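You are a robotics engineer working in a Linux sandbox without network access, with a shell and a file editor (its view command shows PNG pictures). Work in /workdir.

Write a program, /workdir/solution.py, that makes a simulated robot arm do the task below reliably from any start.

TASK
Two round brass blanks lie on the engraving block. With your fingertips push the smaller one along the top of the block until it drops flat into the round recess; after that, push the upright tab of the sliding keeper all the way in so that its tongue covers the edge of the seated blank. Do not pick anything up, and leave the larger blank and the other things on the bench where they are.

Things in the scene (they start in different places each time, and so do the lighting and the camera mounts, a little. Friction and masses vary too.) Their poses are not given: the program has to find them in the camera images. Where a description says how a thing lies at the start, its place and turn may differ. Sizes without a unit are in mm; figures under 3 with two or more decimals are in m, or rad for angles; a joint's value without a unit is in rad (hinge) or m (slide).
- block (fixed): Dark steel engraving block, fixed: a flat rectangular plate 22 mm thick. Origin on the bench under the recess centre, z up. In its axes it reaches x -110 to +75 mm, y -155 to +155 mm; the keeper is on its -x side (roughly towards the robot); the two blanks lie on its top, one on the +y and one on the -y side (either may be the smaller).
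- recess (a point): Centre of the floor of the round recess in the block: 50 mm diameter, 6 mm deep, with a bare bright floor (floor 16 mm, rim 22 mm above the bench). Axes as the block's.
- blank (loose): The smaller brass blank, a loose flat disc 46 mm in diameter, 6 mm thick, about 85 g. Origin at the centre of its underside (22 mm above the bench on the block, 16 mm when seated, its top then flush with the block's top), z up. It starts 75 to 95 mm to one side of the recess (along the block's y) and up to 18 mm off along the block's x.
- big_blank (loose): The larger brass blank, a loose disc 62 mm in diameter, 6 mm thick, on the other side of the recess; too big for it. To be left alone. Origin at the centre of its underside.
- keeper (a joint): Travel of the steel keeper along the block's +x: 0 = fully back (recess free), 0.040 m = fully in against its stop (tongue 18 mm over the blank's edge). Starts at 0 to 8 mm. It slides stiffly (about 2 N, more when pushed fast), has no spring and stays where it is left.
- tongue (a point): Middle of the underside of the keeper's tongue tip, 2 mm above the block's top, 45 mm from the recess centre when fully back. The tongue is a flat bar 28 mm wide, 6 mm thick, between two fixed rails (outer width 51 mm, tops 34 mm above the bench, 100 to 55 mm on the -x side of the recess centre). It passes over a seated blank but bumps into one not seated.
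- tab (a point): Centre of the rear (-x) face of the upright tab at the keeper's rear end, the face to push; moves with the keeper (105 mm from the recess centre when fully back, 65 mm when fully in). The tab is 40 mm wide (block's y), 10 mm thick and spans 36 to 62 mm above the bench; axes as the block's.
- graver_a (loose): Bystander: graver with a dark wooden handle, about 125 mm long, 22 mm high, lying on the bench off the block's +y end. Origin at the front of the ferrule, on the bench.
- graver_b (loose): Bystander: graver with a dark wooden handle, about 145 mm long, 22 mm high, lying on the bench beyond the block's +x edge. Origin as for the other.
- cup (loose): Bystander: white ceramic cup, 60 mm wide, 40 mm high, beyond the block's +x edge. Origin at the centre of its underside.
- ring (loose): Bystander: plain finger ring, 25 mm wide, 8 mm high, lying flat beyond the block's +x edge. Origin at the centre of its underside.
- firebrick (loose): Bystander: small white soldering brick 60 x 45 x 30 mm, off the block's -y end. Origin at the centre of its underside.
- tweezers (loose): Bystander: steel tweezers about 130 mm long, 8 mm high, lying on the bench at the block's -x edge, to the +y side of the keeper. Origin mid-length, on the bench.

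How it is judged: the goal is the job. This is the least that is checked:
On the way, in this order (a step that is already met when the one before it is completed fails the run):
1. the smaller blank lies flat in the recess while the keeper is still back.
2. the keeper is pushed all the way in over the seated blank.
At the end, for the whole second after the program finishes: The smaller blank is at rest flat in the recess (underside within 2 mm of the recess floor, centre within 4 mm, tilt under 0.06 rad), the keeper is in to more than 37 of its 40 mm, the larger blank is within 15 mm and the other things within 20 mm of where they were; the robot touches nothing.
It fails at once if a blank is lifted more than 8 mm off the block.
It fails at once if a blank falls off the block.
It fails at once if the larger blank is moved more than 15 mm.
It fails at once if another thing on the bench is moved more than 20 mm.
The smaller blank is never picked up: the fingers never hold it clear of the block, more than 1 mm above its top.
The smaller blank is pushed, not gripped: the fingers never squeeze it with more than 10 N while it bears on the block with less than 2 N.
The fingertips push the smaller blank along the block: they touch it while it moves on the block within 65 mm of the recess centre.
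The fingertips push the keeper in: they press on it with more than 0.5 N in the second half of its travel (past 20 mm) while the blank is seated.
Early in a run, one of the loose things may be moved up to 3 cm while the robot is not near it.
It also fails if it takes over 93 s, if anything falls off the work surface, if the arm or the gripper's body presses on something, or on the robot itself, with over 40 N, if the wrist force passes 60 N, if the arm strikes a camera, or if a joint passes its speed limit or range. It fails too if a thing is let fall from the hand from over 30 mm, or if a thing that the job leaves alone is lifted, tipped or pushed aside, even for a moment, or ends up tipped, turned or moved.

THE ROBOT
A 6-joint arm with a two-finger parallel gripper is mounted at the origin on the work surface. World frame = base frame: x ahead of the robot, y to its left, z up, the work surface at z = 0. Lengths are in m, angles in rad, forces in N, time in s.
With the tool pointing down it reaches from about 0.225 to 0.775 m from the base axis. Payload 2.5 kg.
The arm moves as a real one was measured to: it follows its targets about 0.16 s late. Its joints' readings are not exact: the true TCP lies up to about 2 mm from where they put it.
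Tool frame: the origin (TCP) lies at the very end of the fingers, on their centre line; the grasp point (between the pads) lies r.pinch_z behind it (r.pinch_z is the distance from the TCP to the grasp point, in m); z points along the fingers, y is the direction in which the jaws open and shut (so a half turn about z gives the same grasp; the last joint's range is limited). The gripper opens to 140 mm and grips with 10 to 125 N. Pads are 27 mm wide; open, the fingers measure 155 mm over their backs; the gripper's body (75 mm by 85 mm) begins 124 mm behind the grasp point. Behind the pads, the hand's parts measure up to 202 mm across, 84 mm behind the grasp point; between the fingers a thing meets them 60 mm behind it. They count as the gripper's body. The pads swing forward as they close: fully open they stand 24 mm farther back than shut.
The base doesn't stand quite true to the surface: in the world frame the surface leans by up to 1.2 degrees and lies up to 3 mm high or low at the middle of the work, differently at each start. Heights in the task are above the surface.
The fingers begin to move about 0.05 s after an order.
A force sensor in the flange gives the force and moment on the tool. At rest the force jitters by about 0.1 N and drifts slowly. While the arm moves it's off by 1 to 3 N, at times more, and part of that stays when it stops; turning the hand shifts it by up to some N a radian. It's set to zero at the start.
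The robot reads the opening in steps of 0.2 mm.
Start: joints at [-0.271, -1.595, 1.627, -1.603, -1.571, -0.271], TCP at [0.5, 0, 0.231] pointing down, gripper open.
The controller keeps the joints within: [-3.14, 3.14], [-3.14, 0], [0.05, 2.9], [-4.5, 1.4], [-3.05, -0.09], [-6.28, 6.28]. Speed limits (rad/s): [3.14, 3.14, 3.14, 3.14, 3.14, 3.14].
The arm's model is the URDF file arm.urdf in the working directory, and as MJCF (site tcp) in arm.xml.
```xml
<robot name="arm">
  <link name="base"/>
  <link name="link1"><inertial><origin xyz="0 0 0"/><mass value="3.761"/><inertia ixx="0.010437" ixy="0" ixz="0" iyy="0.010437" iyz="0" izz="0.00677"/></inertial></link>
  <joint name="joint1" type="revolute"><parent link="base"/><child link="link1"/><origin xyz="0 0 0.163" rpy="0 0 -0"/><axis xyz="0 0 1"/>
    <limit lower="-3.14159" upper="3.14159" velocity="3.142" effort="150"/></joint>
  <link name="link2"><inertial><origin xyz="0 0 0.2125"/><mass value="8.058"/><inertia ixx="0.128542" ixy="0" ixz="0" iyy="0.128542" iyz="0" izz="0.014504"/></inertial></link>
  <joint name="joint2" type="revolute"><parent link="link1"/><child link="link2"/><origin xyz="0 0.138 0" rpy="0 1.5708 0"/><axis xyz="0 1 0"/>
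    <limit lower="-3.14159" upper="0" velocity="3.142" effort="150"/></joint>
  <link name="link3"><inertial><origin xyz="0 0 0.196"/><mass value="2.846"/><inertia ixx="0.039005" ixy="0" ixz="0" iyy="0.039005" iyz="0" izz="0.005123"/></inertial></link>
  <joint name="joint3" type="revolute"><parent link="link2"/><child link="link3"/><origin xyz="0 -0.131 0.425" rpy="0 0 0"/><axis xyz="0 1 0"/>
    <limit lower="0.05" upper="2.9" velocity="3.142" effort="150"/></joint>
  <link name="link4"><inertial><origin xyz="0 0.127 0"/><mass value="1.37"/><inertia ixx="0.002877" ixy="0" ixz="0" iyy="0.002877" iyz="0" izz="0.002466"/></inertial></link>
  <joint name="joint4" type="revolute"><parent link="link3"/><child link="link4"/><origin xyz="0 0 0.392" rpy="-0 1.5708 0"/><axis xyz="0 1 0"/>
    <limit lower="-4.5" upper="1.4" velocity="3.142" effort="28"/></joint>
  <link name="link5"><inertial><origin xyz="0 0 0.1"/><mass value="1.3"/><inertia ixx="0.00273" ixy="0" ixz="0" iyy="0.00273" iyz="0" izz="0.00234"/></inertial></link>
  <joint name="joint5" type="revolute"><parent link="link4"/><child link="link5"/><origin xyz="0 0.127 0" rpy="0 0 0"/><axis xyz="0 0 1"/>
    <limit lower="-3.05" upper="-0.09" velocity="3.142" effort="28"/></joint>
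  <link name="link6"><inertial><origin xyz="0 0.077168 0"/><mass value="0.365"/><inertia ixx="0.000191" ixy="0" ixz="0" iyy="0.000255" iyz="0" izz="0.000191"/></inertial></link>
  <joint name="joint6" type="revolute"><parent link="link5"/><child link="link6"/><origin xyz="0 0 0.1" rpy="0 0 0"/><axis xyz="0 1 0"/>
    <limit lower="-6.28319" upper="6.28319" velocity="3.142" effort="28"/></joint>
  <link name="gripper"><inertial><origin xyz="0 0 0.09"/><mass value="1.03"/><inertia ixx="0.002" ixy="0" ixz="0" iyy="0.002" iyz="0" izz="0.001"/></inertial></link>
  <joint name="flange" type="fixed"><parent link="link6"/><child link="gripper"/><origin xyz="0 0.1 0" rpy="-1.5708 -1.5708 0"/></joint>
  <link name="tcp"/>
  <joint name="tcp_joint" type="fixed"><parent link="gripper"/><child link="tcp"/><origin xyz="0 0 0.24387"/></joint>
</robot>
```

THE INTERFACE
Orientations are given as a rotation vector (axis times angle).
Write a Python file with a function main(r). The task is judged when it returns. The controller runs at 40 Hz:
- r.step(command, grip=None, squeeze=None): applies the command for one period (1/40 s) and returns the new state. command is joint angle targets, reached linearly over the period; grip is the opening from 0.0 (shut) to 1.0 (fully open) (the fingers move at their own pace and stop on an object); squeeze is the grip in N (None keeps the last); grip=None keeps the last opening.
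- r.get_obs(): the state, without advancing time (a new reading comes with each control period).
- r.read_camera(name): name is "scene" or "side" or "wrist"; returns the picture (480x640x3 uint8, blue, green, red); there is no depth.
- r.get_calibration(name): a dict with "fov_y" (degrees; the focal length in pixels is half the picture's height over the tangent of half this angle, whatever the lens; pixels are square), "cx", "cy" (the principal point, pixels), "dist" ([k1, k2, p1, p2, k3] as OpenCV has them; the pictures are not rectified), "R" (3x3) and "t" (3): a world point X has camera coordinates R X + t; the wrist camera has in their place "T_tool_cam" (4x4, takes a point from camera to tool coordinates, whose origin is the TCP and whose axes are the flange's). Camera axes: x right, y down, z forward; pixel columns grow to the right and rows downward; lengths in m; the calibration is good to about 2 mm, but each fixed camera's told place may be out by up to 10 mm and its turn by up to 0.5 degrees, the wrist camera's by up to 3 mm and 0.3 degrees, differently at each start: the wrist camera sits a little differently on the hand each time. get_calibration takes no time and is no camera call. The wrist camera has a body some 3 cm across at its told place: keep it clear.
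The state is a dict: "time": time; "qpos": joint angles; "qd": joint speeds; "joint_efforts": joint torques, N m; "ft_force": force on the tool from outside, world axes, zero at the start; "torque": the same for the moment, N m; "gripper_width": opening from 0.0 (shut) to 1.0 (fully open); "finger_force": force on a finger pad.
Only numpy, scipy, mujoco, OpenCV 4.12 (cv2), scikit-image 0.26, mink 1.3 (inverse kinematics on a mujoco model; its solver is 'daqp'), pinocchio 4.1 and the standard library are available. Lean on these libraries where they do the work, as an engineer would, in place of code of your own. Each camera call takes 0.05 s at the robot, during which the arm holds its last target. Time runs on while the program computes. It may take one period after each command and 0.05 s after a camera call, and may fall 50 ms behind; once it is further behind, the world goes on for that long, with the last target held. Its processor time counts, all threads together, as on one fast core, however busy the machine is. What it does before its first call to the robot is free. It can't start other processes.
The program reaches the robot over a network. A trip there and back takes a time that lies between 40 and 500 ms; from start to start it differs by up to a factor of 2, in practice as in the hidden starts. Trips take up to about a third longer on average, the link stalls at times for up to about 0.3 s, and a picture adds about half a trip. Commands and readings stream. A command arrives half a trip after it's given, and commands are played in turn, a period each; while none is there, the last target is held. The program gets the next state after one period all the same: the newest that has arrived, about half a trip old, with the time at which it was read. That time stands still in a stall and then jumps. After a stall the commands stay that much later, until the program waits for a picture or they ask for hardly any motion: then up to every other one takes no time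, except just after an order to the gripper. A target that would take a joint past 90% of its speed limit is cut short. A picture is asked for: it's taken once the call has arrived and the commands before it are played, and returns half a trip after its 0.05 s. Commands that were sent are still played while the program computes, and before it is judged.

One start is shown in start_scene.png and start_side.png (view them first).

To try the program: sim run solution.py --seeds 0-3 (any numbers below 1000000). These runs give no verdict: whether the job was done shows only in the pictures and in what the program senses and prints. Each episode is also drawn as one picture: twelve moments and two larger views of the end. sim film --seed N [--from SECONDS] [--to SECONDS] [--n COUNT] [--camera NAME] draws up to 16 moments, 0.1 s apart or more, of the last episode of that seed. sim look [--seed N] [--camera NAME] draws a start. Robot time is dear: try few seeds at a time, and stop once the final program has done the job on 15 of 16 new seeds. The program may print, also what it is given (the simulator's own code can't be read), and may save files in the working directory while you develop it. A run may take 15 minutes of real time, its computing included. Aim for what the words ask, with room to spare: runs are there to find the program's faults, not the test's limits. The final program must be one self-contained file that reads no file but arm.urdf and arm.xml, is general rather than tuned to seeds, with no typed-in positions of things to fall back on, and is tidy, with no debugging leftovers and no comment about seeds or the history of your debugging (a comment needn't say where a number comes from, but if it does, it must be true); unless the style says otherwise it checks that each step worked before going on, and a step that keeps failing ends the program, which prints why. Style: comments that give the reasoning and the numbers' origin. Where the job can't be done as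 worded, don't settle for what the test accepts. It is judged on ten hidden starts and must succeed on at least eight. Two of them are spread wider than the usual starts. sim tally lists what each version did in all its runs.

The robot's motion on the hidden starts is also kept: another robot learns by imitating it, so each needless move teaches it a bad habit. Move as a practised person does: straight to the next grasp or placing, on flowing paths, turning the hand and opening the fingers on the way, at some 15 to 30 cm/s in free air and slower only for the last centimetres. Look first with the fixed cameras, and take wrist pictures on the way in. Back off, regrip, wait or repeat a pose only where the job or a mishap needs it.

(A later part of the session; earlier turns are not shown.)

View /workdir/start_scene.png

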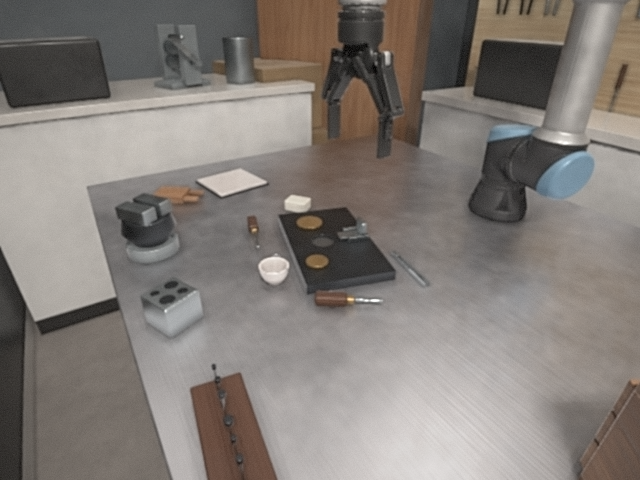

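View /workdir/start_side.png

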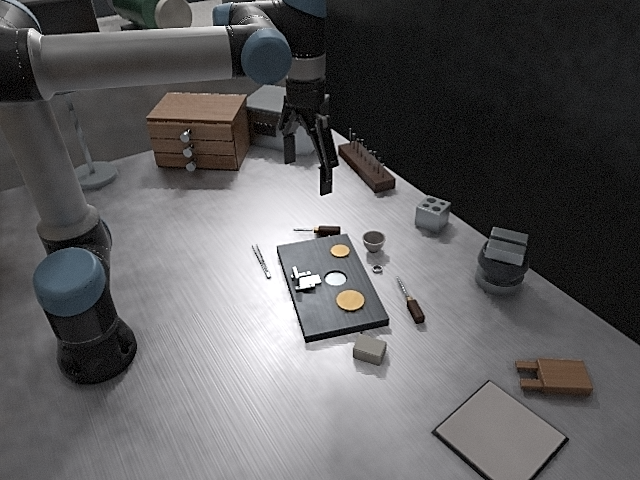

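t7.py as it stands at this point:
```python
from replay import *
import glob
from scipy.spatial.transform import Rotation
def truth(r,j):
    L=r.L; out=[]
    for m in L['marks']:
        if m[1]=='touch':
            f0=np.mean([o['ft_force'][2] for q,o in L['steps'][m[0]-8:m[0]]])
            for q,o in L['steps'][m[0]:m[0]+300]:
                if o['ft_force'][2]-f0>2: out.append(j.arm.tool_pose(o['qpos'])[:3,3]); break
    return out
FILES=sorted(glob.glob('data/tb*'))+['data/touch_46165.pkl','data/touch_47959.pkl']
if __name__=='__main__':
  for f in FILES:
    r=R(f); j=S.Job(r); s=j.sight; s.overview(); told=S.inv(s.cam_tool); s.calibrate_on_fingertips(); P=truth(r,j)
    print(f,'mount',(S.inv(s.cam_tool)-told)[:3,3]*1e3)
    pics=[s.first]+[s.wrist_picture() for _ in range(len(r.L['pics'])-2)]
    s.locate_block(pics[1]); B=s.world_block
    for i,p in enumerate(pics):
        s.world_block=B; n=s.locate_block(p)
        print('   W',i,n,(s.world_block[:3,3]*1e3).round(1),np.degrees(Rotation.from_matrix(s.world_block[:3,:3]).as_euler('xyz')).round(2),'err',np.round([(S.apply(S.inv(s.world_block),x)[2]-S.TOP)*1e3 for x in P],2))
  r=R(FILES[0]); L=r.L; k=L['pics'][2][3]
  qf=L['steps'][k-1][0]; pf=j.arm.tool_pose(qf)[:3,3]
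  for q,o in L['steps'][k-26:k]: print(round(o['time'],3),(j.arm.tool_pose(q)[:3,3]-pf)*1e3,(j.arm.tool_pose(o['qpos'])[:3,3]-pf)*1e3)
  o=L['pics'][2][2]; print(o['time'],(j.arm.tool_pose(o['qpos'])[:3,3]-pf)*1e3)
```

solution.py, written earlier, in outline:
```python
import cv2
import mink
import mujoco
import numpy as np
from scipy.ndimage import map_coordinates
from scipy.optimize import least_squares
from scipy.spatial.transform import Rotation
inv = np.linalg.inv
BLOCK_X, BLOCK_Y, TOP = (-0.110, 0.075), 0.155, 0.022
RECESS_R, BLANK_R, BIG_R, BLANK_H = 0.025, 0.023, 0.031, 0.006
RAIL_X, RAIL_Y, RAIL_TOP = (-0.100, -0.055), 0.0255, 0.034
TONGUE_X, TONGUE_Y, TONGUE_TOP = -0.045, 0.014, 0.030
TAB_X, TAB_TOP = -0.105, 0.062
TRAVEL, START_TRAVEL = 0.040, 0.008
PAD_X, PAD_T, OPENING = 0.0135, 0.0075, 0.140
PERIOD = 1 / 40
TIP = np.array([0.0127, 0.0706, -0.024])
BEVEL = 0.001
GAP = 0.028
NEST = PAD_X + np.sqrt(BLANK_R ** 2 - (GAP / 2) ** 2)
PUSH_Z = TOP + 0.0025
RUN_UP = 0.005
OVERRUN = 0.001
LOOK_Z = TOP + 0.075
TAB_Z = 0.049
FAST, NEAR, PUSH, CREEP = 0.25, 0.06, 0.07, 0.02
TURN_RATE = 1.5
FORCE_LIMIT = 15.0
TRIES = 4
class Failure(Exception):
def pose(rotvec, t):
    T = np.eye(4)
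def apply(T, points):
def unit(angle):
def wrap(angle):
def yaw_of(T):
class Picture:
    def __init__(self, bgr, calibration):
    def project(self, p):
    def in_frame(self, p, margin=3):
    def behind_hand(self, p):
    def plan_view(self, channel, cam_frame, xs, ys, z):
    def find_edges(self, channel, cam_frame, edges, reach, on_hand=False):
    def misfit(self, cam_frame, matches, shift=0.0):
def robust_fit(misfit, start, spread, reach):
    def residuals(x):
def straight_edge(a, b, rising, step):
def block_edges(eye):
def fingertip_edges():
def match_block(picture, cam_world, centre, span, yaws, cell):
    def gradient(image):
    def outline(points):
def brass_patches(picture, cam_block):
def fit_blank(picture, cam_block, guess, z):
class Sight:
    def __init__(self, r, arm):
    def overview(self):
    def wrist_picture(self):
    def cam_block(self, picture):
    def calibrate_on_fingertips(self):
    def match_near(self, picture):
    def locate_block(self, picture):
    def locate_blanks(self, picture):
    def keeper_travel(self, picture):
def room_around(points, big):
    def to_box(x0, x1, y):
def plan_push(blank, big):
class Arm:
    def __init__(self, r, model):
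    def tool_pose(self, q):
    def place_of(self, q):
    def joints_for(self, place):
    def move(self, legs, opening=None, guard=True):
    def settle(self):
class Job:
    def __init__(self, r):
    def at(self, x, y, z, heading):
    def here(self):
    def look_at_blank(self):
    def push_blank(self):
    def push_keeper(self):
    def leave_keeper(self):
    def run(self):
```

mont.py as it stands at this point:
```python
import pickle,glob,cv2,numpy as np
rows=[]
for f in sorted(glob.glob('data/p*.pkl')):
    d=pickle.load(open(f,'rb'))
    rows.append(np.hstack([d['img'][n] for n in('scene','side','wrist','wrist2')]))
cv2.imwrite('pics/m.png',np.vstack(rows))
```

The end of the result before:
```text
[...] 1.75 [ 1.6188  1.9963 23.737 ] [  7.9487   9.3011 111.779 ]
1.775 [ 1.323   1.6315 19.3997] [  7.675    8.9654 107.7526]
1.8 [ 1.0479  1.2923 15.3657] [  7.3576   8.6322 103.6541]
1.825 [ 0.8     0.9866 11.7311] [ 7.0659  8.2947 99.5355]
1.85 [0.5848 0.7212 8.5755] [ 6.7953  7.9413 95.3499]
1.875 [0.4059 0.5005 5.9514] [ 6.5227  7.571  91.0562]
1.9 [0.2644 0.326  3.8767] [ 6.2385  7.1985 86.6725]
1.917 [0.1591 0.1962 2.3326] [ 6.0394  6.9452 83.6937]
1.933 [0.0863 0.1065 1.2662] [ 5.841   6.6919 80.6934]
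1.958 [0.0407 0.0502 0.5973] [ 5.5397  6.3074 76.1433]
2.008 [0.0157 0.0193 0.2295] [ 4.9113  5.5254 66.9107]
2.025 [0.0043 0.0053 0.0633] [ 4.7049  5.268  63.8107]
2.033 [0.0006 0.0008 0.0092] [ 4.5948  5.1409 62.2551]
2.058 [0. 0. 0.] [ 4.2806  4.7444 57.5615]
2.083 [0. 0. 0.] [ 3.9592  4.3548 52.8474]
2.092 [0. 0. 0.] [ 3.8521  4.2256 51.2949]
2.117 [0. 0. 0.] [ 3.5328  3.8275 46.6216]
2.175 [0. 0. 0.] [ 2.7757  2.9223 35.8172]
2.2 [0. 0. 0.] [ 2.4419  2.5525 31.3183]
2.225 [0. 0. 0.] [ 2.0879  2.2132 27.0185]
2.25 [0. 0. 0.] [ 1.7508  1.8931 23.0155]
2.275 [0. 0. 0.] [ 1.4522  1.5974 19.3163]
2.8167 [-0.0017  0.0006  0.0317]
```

```bash
cd /workdir; cat > t8.py <<'EOF'
from t7 import *
rows=[]
for f in FILES:
    r=R(f); j=S.Job(r); s=j.sight; s.overview(); s.calibrate_on_fingertips(); P=truth(r,j)
    p=s.wrist_picture(); im=r.im; s.locate_block(p)
    e=np.mean([(S.apply(S.inv(s.world_block),x)[2]-S.TOP) for x in P])
    T=s.cam_block(p); g=im.astype(np.float32).mean(2)
    sv=np.linspace(-.005,.005,101); tiles=[]
    for k in range(4):
        if k<2: v,ok=p.plan_view(g,T,S.BLOCK_X[k]+sv*(2*k-1),np.r_[np.arange(-.14,-.04,.001),np.arange(.04,.14,.001)],S.TOP-.001)
        else: v,ok=[a.T for a in p.plan_view(g,T,np.arange(-.1,.065,.001),(2*k-5)*(S.BLOCK_Y+sv),S.TOP)]
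        ok=ok.all(0); t=np.full((210,404,3),255,np.uint8)
        for i in range(0,101,10): cv2.line(t,(4*i,0),(4*i,210),(0,0,255) if i==50 else (220,220,220))
        if ok.sum()>15:
            hi=v[:,ok].max()
            for part,c in zip(np.array_split(v[:,ok],3,axis=1),((0,0,0),(0,150,0),(200,0,0))):
                pr=np.median(part,1)/hi
                cv2.polylines(t,[np.c_[np.arange(101)*4,205-pr*200].astype(np.int32)],False,c,1,cv2.LINE_AA)
        cv2.putText(t,f'{f[-9:-4]} e{k} err {e*1e3:.1f}',(3,14),0,.5,(255,0,0)); tiles.append(t)
    rows.append(np.hstack(tiles))
cv2.imwrite('pics/m.png',np.vstack(rows))
EOF
python3 t8.py
```

View /workdir/pics/m.png

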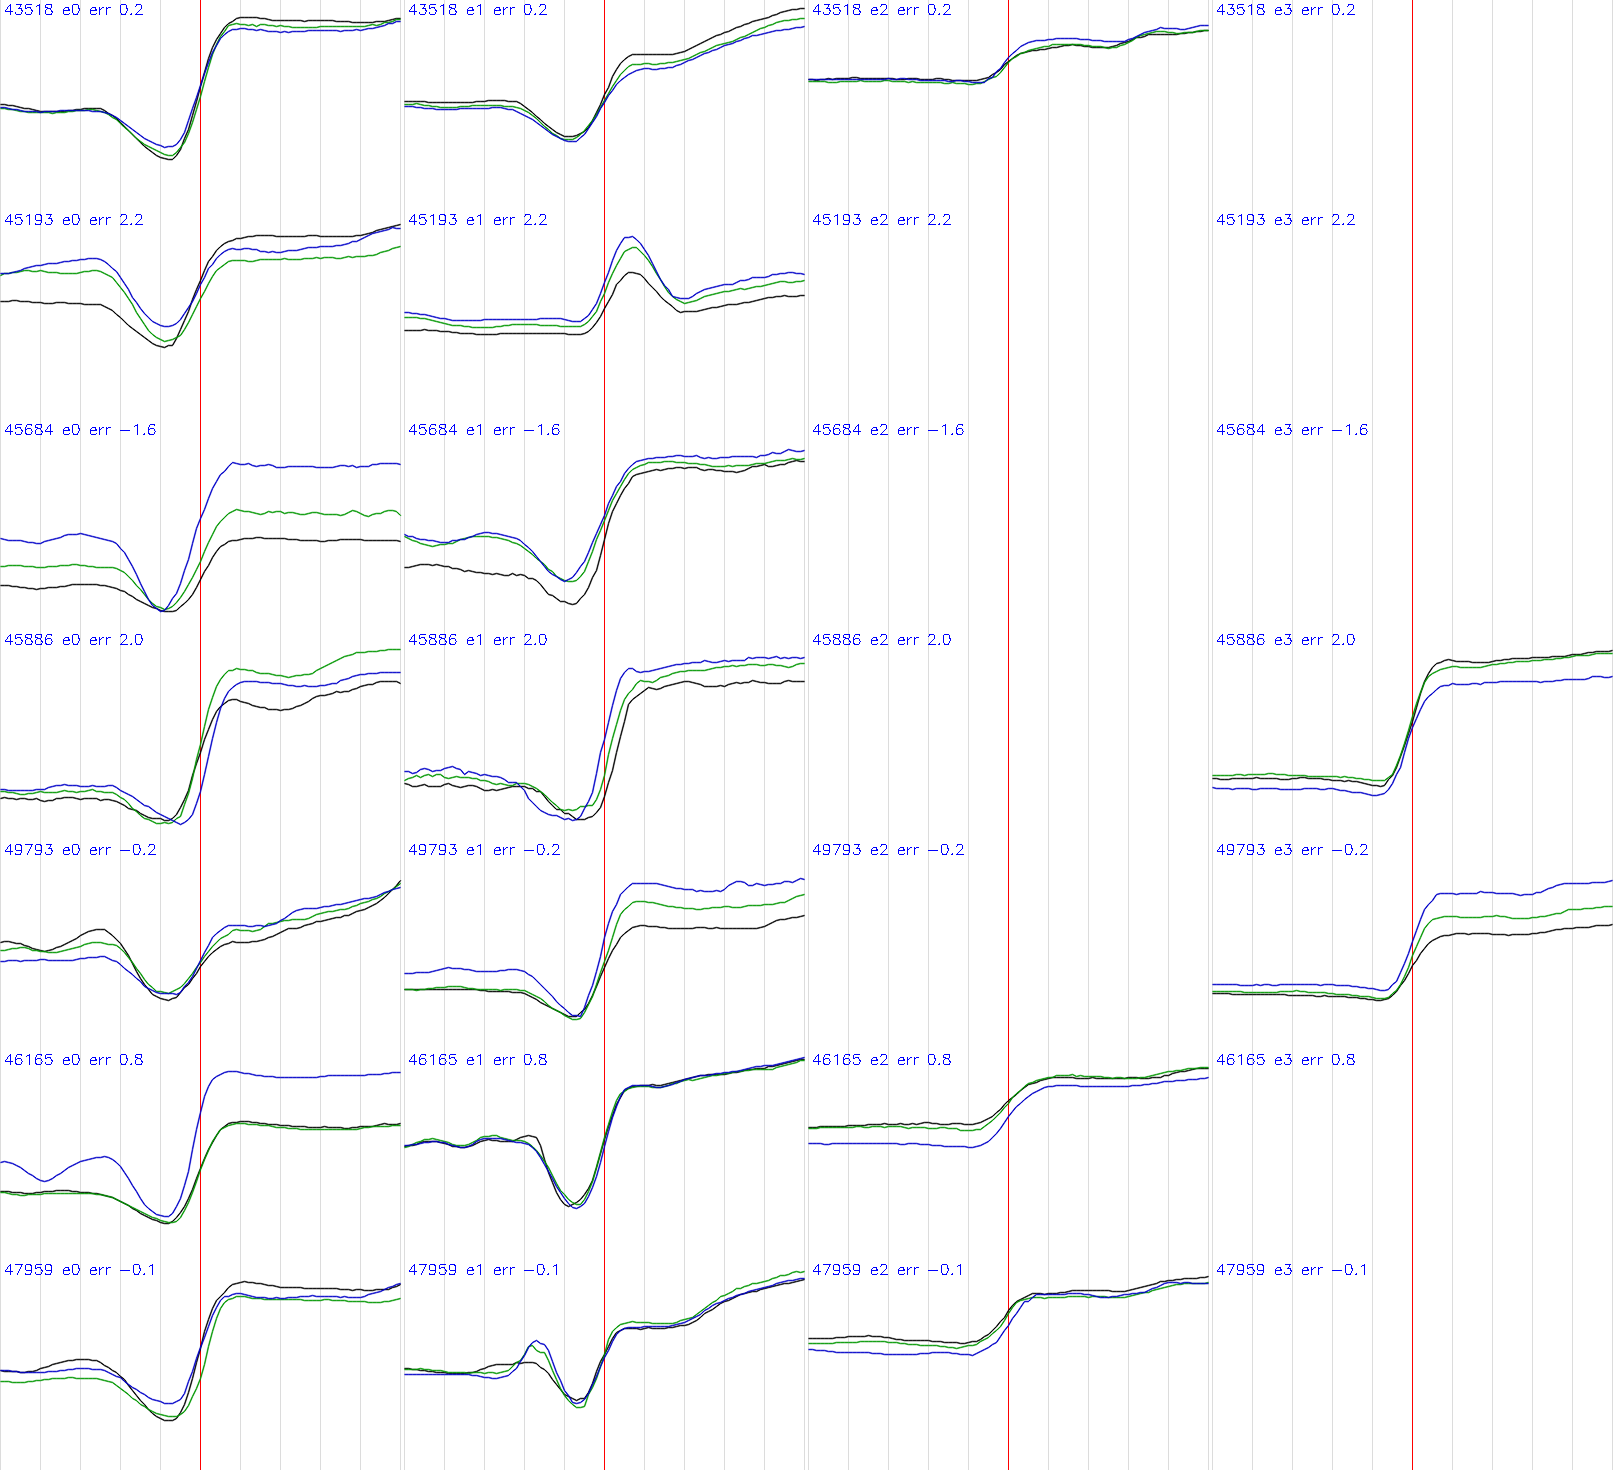

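```bash
cd /workdir; cat > t9.py <<'EOF'
from t7 import *
from scipy.optimize import least_squares
from scipy.signal import lsim
for f in FILES[:5]:
    L=R(f).L; a=L['pics'][2][3]; b=L['marks'][0][0]
    c=np.array([q[1] for q,o in L['steps'][a-1:b]]); t=np.array([o['time'] for q,o in L['steps'][a:b]]); y=np.array([o['qpos'][1] for q,o in L['steps'][a:b]])
    t-=t[0]; tt=np.arange(0,4,.002); u=np.interp(tt,np.arange(len(c))*.025,c-c[0])
    def m1(p): return np.interp(t-p[0],tt,lsim(([1],[p[1],1]),u,tt)[1])-(y-c[0])
    def m2(p): return np.interp(t-p[0],tt,lsim(([1],[p[2]**2,p[1],1]),u,tt)[1])-(y-c[0])
    r1=least_squares(m1,[.4,.08]); r2=least_squares(m2,[.4,.08,.03])
    print(f,r1.x,np.std(r1.fun)*1e3,r2.x,np.std(r2.fun)*1e3,[round(p[2]['time'],2) for p in L['pics'][:2]])
    if f==FILES[0]: print(np.c_[t,(y-c[-1])*1e3][-36:].T)
EOF
python3 t9.py
```

```text
data/tb_43518.pkl [0.3893 0.0847] 0.12569674458404917 [0.358  0.1154 0.0562] 0.01670283485946782 [0.35, 0.96]
[[  0.925    0.9416   0.9666   1.       1.025    1.05     1.05     1.05     1.05     1.05     1.05     1.05     1.05     1.05     1.2666   1.2916   1.325
    1.35     1.3833   1.4083   1.425    1.45     1.475    1.5      1.525    1.55     1.5666   1.5916   1.6166   1.6583   1.675    1.7      1.725    1.75
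    1.775    1.8083]
 [-25.2783 -22.5663 -18.9303 -14.8143 -12.1863  -9.9183  -9.9183  -9.9183  -9.9183  -9.9183  -9.9183  -9.9183  -9.9183  -9.9183  -0.8943  -0.6423  -0.4143
   -0.2943  -0.1863  -0.1383  -0.1023  -0.0783  -0.0543  -0.0423  -0.0303  -0.0183  -0.0183  -0.0063  -0.0063  -0.0063  -0.0063  -0.0063  -0.0063   0.0057
   -0.0063   0.0057]]
data/tb_45193.pkl [0.409  0.0834] 0.06617590002835903 [0.4087 0.0837 0.005 ] 0.06617492287966385 [0.39, 1.07]
data/tb_45684.pkl [0.4967 0.099 ] 0.592768438076388 [0.432  0.1595 0.0939] 0.40283627331057137 [0.48, 1.23]
data/tb_45886.pkl [0.5146 0.0914] 0.23543579578376148 [0.4637 0.1403 0.0781] 0.1491232009208148 [0.5, 1.33]
data/tb_49793.pkl [0.4117 0.0787] 0.10118923667979453 [0.3781 0.1113 0.0569] 0.08122514794314109 [0.33, 0.88]
```

```bash
cd /workdir; cat > t10.py <<'EOF'
from t7 import *
from solution import *
import time
def edge_list(eye):
    (x0, x1), m = BLOCK_X, 0.005
    out=[]
    for x, s in ((x0, -1), (x1, 1)):
        if s * (eye[0] - x) < 0:
            z = TOP - BEVEL
            out.append(('long',straight_edge((x, m - BLOCK_Y, z), (x, BLOCK_Y - m, z), (s, 0, 0), 0.004)))
        for nm,y, xa, xb, z, rising, step in (('end',BLOCK_Y, x0 + m, x1 - m, TOP, s, 0.003),
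                                           ('rail',RAIL_Y, RAIL_X[0] + 0.015, RAIL_X[1] - 0.002, RAIL_TOP, -s, 0.002),
                                           ('tongue',TONGUE_Y, RAIL_X[1] + 0.002, TONGUE_X - 0.001, TONGUE_TOP, -s, 0.002)):
            if s * eye[1] < y: out.append((nm,straight_edge((xa, s * y, z), (xb, s * y, z), (0, rising, 0), step)))
    return out
def refine(p,T,spread,passes):
    x=np.zeros(6)
    for reach,ch in passes:
        c=T@pose(x[:3],x[3:]); m=p.find_edges(ch,c,block_edges(inv(c)[:3,3]),reach)
        x=robust_fit(lambda x:p.misfit(T@pose(x[:3],x[3:]),m),x,spread,reach)
    return T@pose(x[:3],x[3:])
def lines(p,T):
    out=[]
    for nm,e in edge_list(inv(T)[:3,3]):
        m=p.find_edges(p.grey,T,e,3)
        if len(m[0])<5: continue
        r=p.misfit(T,m); t=np.arange(len(r))
        ok=abs(r-np.median(r))<1.0
        tt=m[0][:,0]@m[0][0,1]
        if ok.sum()<5: continue
        for _ in range(2): ok=abs(r-np.polyval(np.polyfit(tt[ok],r[ok],1),tt))<0.45
        if ok.sum()<5: continue
        m=[a[ok] for a in m]; so=0.25 if nm in('end','long') else 0.4; tag=''
        if nm=='long':
            g=lambda d: map_coordinates(p.grey,(m[1]+d*m[2]).T[::-1],order=1)
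            dip=np.median(g(-4.5)-g(-1.8)); rid=np.median(g(1.3)-g(3.5)); tag='dip %.1f rid %.1f'%(dip,rid)
            if rid>max(dip,0): m[0]=m[0].copy(); m[0][:,0]+=-0.0013*m[0][:,2]+[0,0,BEVEL]; so=0.6
        out.append((nm,m,so,tag))
    return out
def white(r,so,sp=0.3):
    return (r-r.mean()*(1-1/np.sqrt(1+len(r)*so**2/sp**2)))/sp
res=[]
for f in FILES:
    r=R(f); j=S.Job(r); s=j.sight; s.overview(); s.calibrate_on_fingertips(); P=truth(r,j)
    p1=s.wrist_picture(); p0=s.first
    k=r.L['pics'][2][3]; q=r.L['steps']; p1.world_tool=j.arm.tool_pose(q[k-1][0]-(q[k-25][0]-q[k-26][0])/.025*.0035)
    s.locate_block(p1); B=s.world_block
    err=lambda B:np.round([(apply(inv(B),x)[2]-TOP)*1e3 for x in P],2)
    T0=refine(p0,s.cam_block(p0),np.array([.005,.005,.005,.002,.002,.002]),((6,p0.light),(2,p0.grey)))
    L0,L1=lines(p0,T0),lines(p1,s.cam_block(p1))
    print(f,err(B),[(l[0],len(l[1][0]),l[3]) for l in L0],[(l[0],len(l[1][0]),l[3]) for l in L1])
    row=[err(B).mean()]
    for use0,sig in((0,5e-4),(1,2e-3),(1,6e-4),(1,3e-4)):
        sp=np.r_[.012,.012,.03,.01,.01,.004, .003,.003,.003,.003,.003,.003, .001,.001,.001,sig,sig,sig]
        def fun(x):
            b=B@pose(x[:3],x[3:6]); ct=s.cam_tool@pose(x[6:9],x[9:12]); out=[x/sp]
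            out+=[white(p1.misfit(ct@inv(p1.world_tool)@b,l[1]),l[2]) for l in L1]
            if use0: out+=[white(p0.misfit(ct@pose(x[12:15],x[15:])@inv(p0.world_tool)@b,l[1]),l[2]) for l in L0]
            rp=p0.misfit(ct,s.tips); key=np.sign(s.tips[0][:,0,1])*(1+abs(s.tips[0][:,1,0])).round()
            out+=[white(rp[key==u],.25) for u in np.unique(key)]
            return np.concatenate(out)
        t=time.process_time(); x=least_squares(fun,np.zeros(18),x_scale=sp,method='lm',ftol=1e-5).x
        b=B@pose(x[:3],x[3:6]); row.append(err(b).mean())
        print('     ',use0,sig,err(b),(b[:3,3]*1e3).round(1),np.degrees(Rotation.from_matrix(b[:3,:3]).as_euler('xyz')).round(2),np.degrees(x[6:9]).round(2),(x[9:]*1e3).round(1),round(time.process_time()-t,2))
    res.append(row)
print(np.mean(res,0),np.std(res,0))
EOF
python3 t10.py
```

```text
data/tb_43518.pkl [-0.61 -0.25] [('long', 41, 'dip 25.1 rid -9.3'), ('end', 31, ''), ('long', 75, 'dip 26.4 rid -11.0'), ('end', 15, ''), ('rail', 15, '')] [('long', 36, 'dip 28.5 rid -10.5'), ('end', 26, ''), ('long', 36, 'dip 24.4 rid -15.4')]
      0 0.0005 [-0.89 -0.86] [561.9 111.5   2.5] [ -0.42   0.71 -17.4 ] [ 0.14 -0.21 -0.08] [-0.1  0.   0.1  0.   0.   0.   0.   0.   0. ] 0.02
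      1 0.002 [-1.   -0.67] [561.6 111.4   2.2] [ -0.6    0.65 -17.41] [-0.   -0.08 -0.12] [-0.1  0.   0.  -0.5 -0.1 -0.8 -0.6  1.1 -1.3] 0.03
      1 0.0006 [-1.08 -0.92] [561.6 111.5   2.5] [ -0.5    0.63 -17.42] [-0.06 -0.14 -0.14] [-0.   0.  -0.  -0.6 -0.1 -0.8 -0.3  0.8 -0.8] 0.04
      1 0.0003 [-1.09 -1.08] [561.5 111.5   2.7] [ -0.42   0.63 -17.44] [-0.13 -0.17 -0.16] [-0.   0.  -0.1 -0.8 -0.  -0.8 -0.1  0.4 -0.3] 0.04
data/tb_45193.pkl [1.66 1.81] [('rail', 15, '')] [('long', 38, 'dip 26.8 rid -4.7'), ('rail', 15, ''), ('long', 49, 'dip -1.6 rid 31.0'), ('rail', 15, '')]
      0 0.0005 [0.74 0.81] [640.2 182.4  -3.4] [ 0.13  0.46 17.3 ] [ 0.07 -0.04 -0.14] [-0.2  0.   0.   0.   0.   0.   0.   0.   0. ] 0.02
      1 0.002 [0.62 0.72] [640.2 182.3  -3.3] [ 0.09  0.31 17.3 ] [ 0.04 -0.   -0.15] [-0.1  0.   0.  -0.1  0.  -0.   0.4  1.5  0.7] 0.03
      1 0.0006 [0.78 0.98] [640.  181.9  -3.6] [ 0.02  0.33 17.28] [-0.06  0.1  -0.16] [-0.1  0.  -0.1 -0.5  0.1  0.1  0.2  0.6  0.3] 0.03
      1 0.0003 [0.85 1.09] [639.9 181.8  -3.7] [-0.01  0.34 17.28] [-0.1   0.14 -0.16] [-0.   0.  -0.1 -0.6  0.1  0.2  0.1  0.2  0.1] 0.03
data/tb_45684.pkl [-2.1  -1.93] [('long', 50, 'dip 21.9 rid -7.1'), ('long', 65, 'dip 30.4 rid -6.9'), ('rail', 15, '')] [('long', 42, 'dip 27.5 rid -7.9'), ('rail', 15, ''), ('long', 44, 'dip 14.3 rid -7.1'), ('rail', 15, '')]
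      0 0.0005 [-2.14 -2.1 ] [574.2 123.7   1.7] [ -1.    -1.37 -17.02] [ 0.08 -0.05  0.06] [-0.  0.  0.  0.  0.  0.  0.  0.  0.] 0.02
      1 0.002 [-1.69 -1.83] [574.5 123.3   1.6] [ -1.17  -0.82 -17.05] [-0.06 -0.19  0.04] [-0.1  0.  -0.  -0.3  0.  -1.1  3.   2.8 -1.4] 0.03
      1 0.0006 [-1.28 -1.33] [575.1 123.5   1. ] [ -0.98  -0.14 -17.08] [-0.3   0.    0.02] [ 0.1  0.1 -0.2 -0.8  0.6 -1.2  1.2  1.2 -0.4] 0.03
      1 0.0003 [-1.13 -1.12] [575.5 123.6   0.7] [ -0.89   0.13 -17.09] [-0.42  0.09  0.01] [ 0.2  0.1 -0.2 -1.   0.9 -1.2  0.4  0.4 -0.1] 0.03
data/tb_45886.pkl [1.68 1.5 ] [('long', 35, 'dip 12.5 rid -9.2'), ('end', 59, ''), ('long', 76, 'dip 16.5 rid -9.7'), ('end', 52, ''), ('rail', 15, '')] [('long', 48, 'dip 8.3 rid -4.1'), ('rail', 15, ''), ('long', 19, 'dip 10.2 rid -6.7'), ('end', 48, '')]
      0 0.0005 [0.72 1.11] [540.7  93.2  -2.5] [ 0.13  0.54 10.48] [-0.16  0.08 -0.1 ] [ 0.1 -0.  -0.2  0.   0.   0.   0.   0.   0. ] 0.02
      1 0.002 [0.44 0.67] [540.9  93.4  -1.9] [-0.2   0.73 10.57] [-0.2   0.07 -0.11] [ 0.1 -0.  -0.2 -0.3  0.2 -2.1  2.5  0.4 -0.2] 0.04
      1 0.0006 [0.29 0.91] [540.7  93.6  -2.2] [-0.15  0.93 10.62] [-0.22  0.26 -0.07] [ 0.2 -0.  -0.2 -0.5  0.9 -1.8  1.5  0.5 -0.2] 0.04
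      1 0.0003 [0.12 1.06] [540.5  93.8  -2.4] [-0.08  1.08 10.66] [-0.26  0.4  -0.05] [ 0.2  0.  -0.2 -0.7  1.5 -1.5  0.7  0.3 -0.1] 0.04
data/tb_49793.pkl [-0.56 -0.61] [('long', 67, 'dip 10.1 rid -9.9'), ('long', 27, 'dip 11.4 rid -11.9'), ('rail', 15, '')] [('long', 30, 'dip 21.0 rid -9.1'), ('long', 40, 'dip 17.7 rid -6.0'), ('end', 51, '')]
      0 0.0005 [-0.59 -0.78] [606.6 139.1   1.3] [ 0.72  0.04 -9.37] [-0.   -0.08  0.06] [-0.  0.  0.  0.  0.  0.  0.  0.  0.] 0.01
      1 0.002 [-0.51 -0.51] [606.9 139.2   1. ] [ 0.78 -0.05 -9.37] [-0.11  0.    0.05] [ 0.   0.  -0.  -0.2  0.2 -0.6  2.3  2.8  0.6] 0.03
      1 0.0006 [-0.44 -0.  ] [607.5 139.3   0.4] [ 0.93 -0.26 -9.36] [-0.34  0.18  0.05] [ 0.2  0.1 -0.1 -0.7  0.6 -0.5  0.8  1.2  0.1] 0.03
      1 0.0003 [-0.42  0.18] [607.7 139.3   0.2] [ 0.99 -0.34 -9.35] [-0.44  0.24  0.05] [ 0.2  0.1 -0.2 -1.   0.8 -0.5  0.3  0.4  0. ] 0.03
data/touch_46165.pkl [0.38 0.29] [('long', 52, 'dip 10.5 rid -8.5'), ('end', 58, ''), ('rail', 15, ''), ('long', 65, 'dip 8.1 rid -6.9'), ('end', 54, '')] [('long', 43, 'dip 23.5 rid -7.3'), ('end', 59, ''), ('long', 10, 'dip 31.3 rid -9.3'), ('rail', 5, '')]
      0 0.0005 [ 0.03 -0.14] [573.8 -79.8   0.8] [  0.32  -0.18 -20.13] [ 0.2  -0.19 -0.29] [-0.7  0.   0.1  0.   0.   0.   0.   0.   0. ] 0.02
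      1 0.002 [-0.24 -0.48] [574.  -79.9   1.2] [  0.58   0.12 -20.18] [ 0.19 -0.26 -0.29] [-0.7  0.   0.1  0.2 -0.3  0.7 -1.4 -0.8  0.2] 0.04
      1 0.0006 [-0.29 -0.75] [574.2 -79.7   1.5] [  0.56  -0.05 -20.13] [ 0.26 -0.38 -0.24] [-0.8  0.   0.1  0.4 -0.8  0.9 -0.8 -0.4  0.1] 0.04
      1 0.0003 [-0.3  -0.92] [574.3 -79.6   1.7] [  0.56  -0.17 -20.09] [ 0.3  -0.47 -0.21] [-0.8  0.   0.1  0.5 -1.2  1.  -0.3 -0.1  0.1] 0.04
data/touch_47959.pkl [-0.93 -0.53] [('long', 76, 'dip 12.8 rid -8.0'), ('end', 52, ''), ('rail', 15, ''), ('long', 44, 'dip 0.8 rid -13.5'), ('end', 50, ''), ('rail', 15, '')] [('long', 37, 'dip 24.9 rid -9.0'), ('end', 14, ''), ('rail', 15, ''), ('long', 47, 'dip 8.8 rid -13.3'), ('rail', 15, '')]
      0 0.0005 [-0.96 -0.85] [594.3  -0.3  -0.8] [  0.71   0.02 -17.07] [ 0.14 -0.14  0.04] [-0.1  0.   0.1  0.   0.   0.   0.   0.   0. ] 0.02
      1 0.002 [-1.04 -0.47] [593.7  -0.5  -1.4] [  0.47   0.23 -17.13] [-0.12  0.1  -0.03] [ 0.   0.   0.  -0.9 -0.3 -0.6 -1.6  0.3  0.2] 0.05
      1 0.0006 [-0.86 -0.54] [593.6  -0.2  -1.2] [  0.61   0.14 -17.14] [-0.2  -0.01 -0.04] [-0.   0.1 -0.  -1.1 -0.7 -0.6 -0.9  0.3  0.1] 0.05
      1 0.0003 [-0.69 -0.57] [593.6  -0.   -1.1] [  0.72   0.07 -17.15] [-0.28 -0.1  -0.05] [-0.1  0.1 -0.  -1.2 -1.1 -0.6 -0.4  0.1  0.1] 0.05
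[-0.0143 -0.4214 -0.4279 -0.3236 -0.2871] [1.2404 0.9817 0.7774 0.7477 0.7501]
```

```bash
cd /workdir; cat > t11.py <<'EOF'
from t7 import *
np.set_printoptions(precision=1,suppress=True,linewidth=200)
for f in FILES[:2]+FILES[4:5]:
    r=R(f); j=S.Job(r); s=j.sight; s.overview(); s.calibrate_on_fingertips(); s.locate_block(s.wrist_picture()); L=r.L
    k=[m[0] for m in L['marks'] if m[1]=='keeper'][0]; Bi=S.inv(s.world_block); f0=L['steps'][k][1]['ft_force']
    print(f)
    for q,o in L['steps'][k+60:k+175:4]:
        print('  ',round(o['time'],2),S.apply(Bi,j.arm.tool_pose(o['qpos'])[:3,3])*1e3,Bi[:3,:3]@(o['ft_force']-f0),round(o['gripper_width']*140,1),round(o['finger_force'],1))
EOF
python3 t11.py; sim film --seed 4 --from 18 --to 23 --n 8 --camera side
```

```text
data/tb_43518.pkl
   19.47 [-119.5   -0.3   62.1] [-0.2 -0.2  0.3] 0.0 0.0
   19.57 [-118.7   -0.1   54.9] [-0.3 -0.2  0. ] 0.0 0.0
   19.67 [-115.6   -0.1   50.9] [ 0.3 -0.3  0.7] 0.0 0.0
   19.77 [-111.1   -0.    49.5] [-0.7  0.1  0.3] 0.0 0.0
   19.85 [-107.     0.    49.2] [-0.1 -0.9 -0.1] 0.0 0.0
   19.97 [-101.5    0.    49. ] [-2.5 -0.4  2.3] -0.0 1.2
   20.05 [-97.3   0.   49. ] [-1.8 -0.5  2.1] -0.0 1.2
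   20.15 [-92.3   0.1  49. ] [-2.5  0.2  2.7] -0.0 1.2
   20.27 [-86.1   0.1  49. ] [-2.2 -0.   2.9] -0.0 1.2
   20.35 [-82.7   0.1  49. ] [-2.6 -0.   2.6] -0.0 1.2
   20.46 [-78.9   0.1  49. ] [-1.8  0.4  2.7] -0.0 1.1
   20.56 [-76.7   0.1  49. ] [-1.8 -0.1  2.3] -0.0 1.1
   20.65 [-75.3   0.1  49. ] [-2.2  0.1  2.1] -0.0 1.1
   20.77 [-73.7   0.1  49. ] [-2.1 -0.   2.1] -0.0 1.0
   20.84 [-73.    0.1  49. ] [-1.8  0.1  2.5] -0.0 1.0
   20.97 [-72.6   0.1  48.9] [-8.9 -1.1  8.1] -0.0 4.4
   21.03 [-72.5   0.1  48.9] [-10.7  -1.1   9. ] -0.0 5.0
   21.16 [-72.5   0.1  48.9] [-11.3  -1.5   9.6] -0.0 5.4
   21.25 [-72.5   0.1  48.9] [-11.4  -1.4   9.5] -0.0 5.4
   21.36 [-72.5   0.1  48.9] [-11.7  -1.3   9.2] -0.0 5.4
   21.47 [-72.5   0.1  48.9] [-11.3  -1.6   9.7] -0.0 5.4
   21.57 [-72.5   0.1  48.9] [-11.2  -1.6   9.2] -0.0 5.4
   21.68 [-72.5   0.1  48.9] [-11.5  -1.5   9.3] -0.0 5.4
   21.77 [-72.5   0.1  48.9] [-11.4  -1.2   9.3] -0.0 5.4
   21.87 [-72.5   0.1  48.9] [-10.9  -1.    8.8] -0.0 5.2
   21.98 [-72.9   0.1  49.1] [-3.6  0.3  0.9] -0.0 1.7
   22.03 [-73.3   0.1  49.4] [ 0.9  0.9 -0. ] -0.0 0.0
   22.18 [-77.5  -0.1  52. ] [ 1.1 -0.1 -0.9] -0.0 0.0
   22.27 [-82.   -0.1  58.6] [ 0.8 -0.2 -2.1] -0.0 0.0
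data/tb_45193.pkl
   18.38 [-118.8   -0.8   67.1] [-0.4  0.7  1.1] 0.0 0.0
   18.49 [-119.3   -0.2   58.5] [-0.8  1.   0.5] 0.0 0.0
   18.58 [-116.8   -0.    54. ] [-0.3  0.5 -0.1] 0.0 0.0
   18.7 [-111.9   -0.    51.8] [-0.1  0.4  0.4] 0.0 0.0
   18.79 [-107.5   -0.    51.3] [-0.5  0.6  0.4] 0.0 0.0
   18.89 [-102.7   -0.    51.1] [-3.1  0.5  2.6] -0.0 1.2
   18.99 [-97.7   0.   51.1] [-2.7  0.8  1.5] -0.0 1.2
   19.1 [-92.3   0.   51.1] [-2.5  1.1  0.9] -0.0 1.2
   19.2 [-87.4   0.   51. ] [-2.9  0.6  1. ] -0.0 1.2
   19.29 [-83.2   0.   51.1] [-1.9  0.7 -0.1] -0.0 1.2
   19.39 [-79.5   0.1  51. ] [-2.   0.1  0.5] -0.0 1.1
   19.48 [-77.4   0.1  51. ] [-2.6  0.   0.5] -0.0 1.1
   19.6 [-75.5   0.1  51. ] [-2.5  0.7  0.8] -0.0 1.1
   19.68 [-74.4   0.1  51. ] [-3.3  0.8  0.3] -0.0 1.0
   19.8 [-73.1   0.1  51. ] [-2.3  0.2  0.3] -0.0 1.0
   19.9 [-72.3   0.1  51. ] [-2.5  0.7 -0.2] -0.0 1.0
   20.0 [-72.    0.1  51. ] [-2.3  0.9  0.1] -0.0 1.0
   20.1 [-71.8   0.1  50.9] [-2.5  0.6 -0.3] -0.0 1.0
   20.18 [-71.8   0.1  51. ] [-2.7  0.9  0.2] -0.0 1.0
   20.29 [-71.8   0.1  51. ] [-2.5  0.8 -0.1] -0.0 1.0
   20.39 [-71.8   0.1  51. ] [-2.3  0.5  0.4] -0.0 1.0
   20.49 [-71.8   0.1  51. ] [-2.4  0.7  0.2] -0.0 1.0
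   20.59 [-71.8   0.1  51. ] [-2.5  0.4  0.2] -0.0 1.0
   20.69 [-71.8   0.1  51. ] [-2.6  0.4 -0.1] -0.0 1.0
   20.77 [-71.8   0.1  51. ] [-2.4  0.7 -0. ] -0.0 1.0
   20.9 [-72.   -0.   51.1] [-0.5 -0.4 -0.4] -0.0 0.0
   20.99 [-73.1  -0.   51.6] [ 0.5  0.3 -0.3] -0.0 0.0
   21.11 [-76.9   0.   53.5] [ 0.4  0.4 -0.6] -0.0 0.0
   21.2 [-80.9   0.   58.5] [ 0.3  1.  -1.8] -0.0 0.0
data/tb_49793.pkl
   20.83 [-119.4    0.6   62.3] [-0.7  0.5  0.8] 0.0 0.0
   20.93 [-118.8    0.2   54.9] [0.1 0.6 0.3] 0.0 0.0
   21.02 [-116.4    0.    51.3] [-0.7  0.1  0.8] 0.0 0.0
   21.12 [-111.6    0.    49.5] [0.  0.1 0.6] 0.0 0.0
   21.23 [-106.8    0.    49. ] [0.3 0.7 0.3] 0.0 0.0
   21.33 [-101.9    0.    48.9] [-2.4  0.8  1.8] -0.0 1.1
   21.43 [-97.3   0.1  48.9] [-2.5  0.5  1.8] -0.0 1.2
   21.52 [-92.9   0.1  48.8] [-2.6  0.7  0.9] -0.0 1.2
   21.63 [-87.5   0.2  48.8] [-2.6  1.6  1.4] -0.0 1.2
   21.73 [-82.9   0.3  48.9] [-3.1  2.3  1.3] -0.0 1.2
   21.83 [-79.3   0.3  48.8] [-1.7  2.6  1.2] -0.0 1.1
   21.93 [-77.2   0.3  48.8] [-2.6  2.4  1.5] -0.0 1.1
   22.03 [-75.5   0.3  48.8] [-2.7  2.   1.3] -0.0 1.1
   22.11 [-74.5   0.3  48.8] [-2.7  2.8  0.8] -0.0 1.0
   22.23 [-73.    0.3  48.8] [-2.7  3.   0.5] -0.0 1.0
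   22.33 [-72.3   0.3  48.8] [-2.6  2.8  0.9] -0.0 1.0
   22.41 [-72.    0.3  48.8] [-2.4  2.4  1. ] -0.0 1.0
   22.53 [-71.8   0.3  48.8] [-2.7  2.6  0.9] -0.0 1.0
   22.61 [-71.8   0.3  48.8] [-2.5  2.7  0.7] -0.0 1.0
   22.73 [-71.8   0.3  48.8] [-2.5  2.1  1. ] -0.0 1.0
   22.8 [-71.8   0.3  48.8] [-2.6  2.3  0.9] -0.0 1.0
   22.93 [-71.8   0.3  48.8] [-2.7  2.4  1.1] -0.0 1.0
   23.03 [-71.8   0.3  48.8] [-2.6  2.4  0.9] -0.0 1.0
   23.11 [-71.8   0.3  48.8] [-2.3  2.4  0.5] -0.0 1.0
   23.21 [-71.8   0.3  48.8] [-2.5  2.5  0.5] -0.0 1.0
   23.3 [-71.9   0.2  48.8] [-1.8  1.4 -0.1] -0.0 0.4
   23.43 [-73.3  -0.   49.4] [ 0.6  0.5 -0.4] -0.0 0.0
   23.53 [-76.8  -0.   51.2] [-0.1  0.9 -1.2] -0.0 0.0
   23.63 [-81.3  -0.1  56.9] [-1.1 -0.1 -1.3] -0.0 0.0
picture: /workdir/pics/part_0_4.png
```

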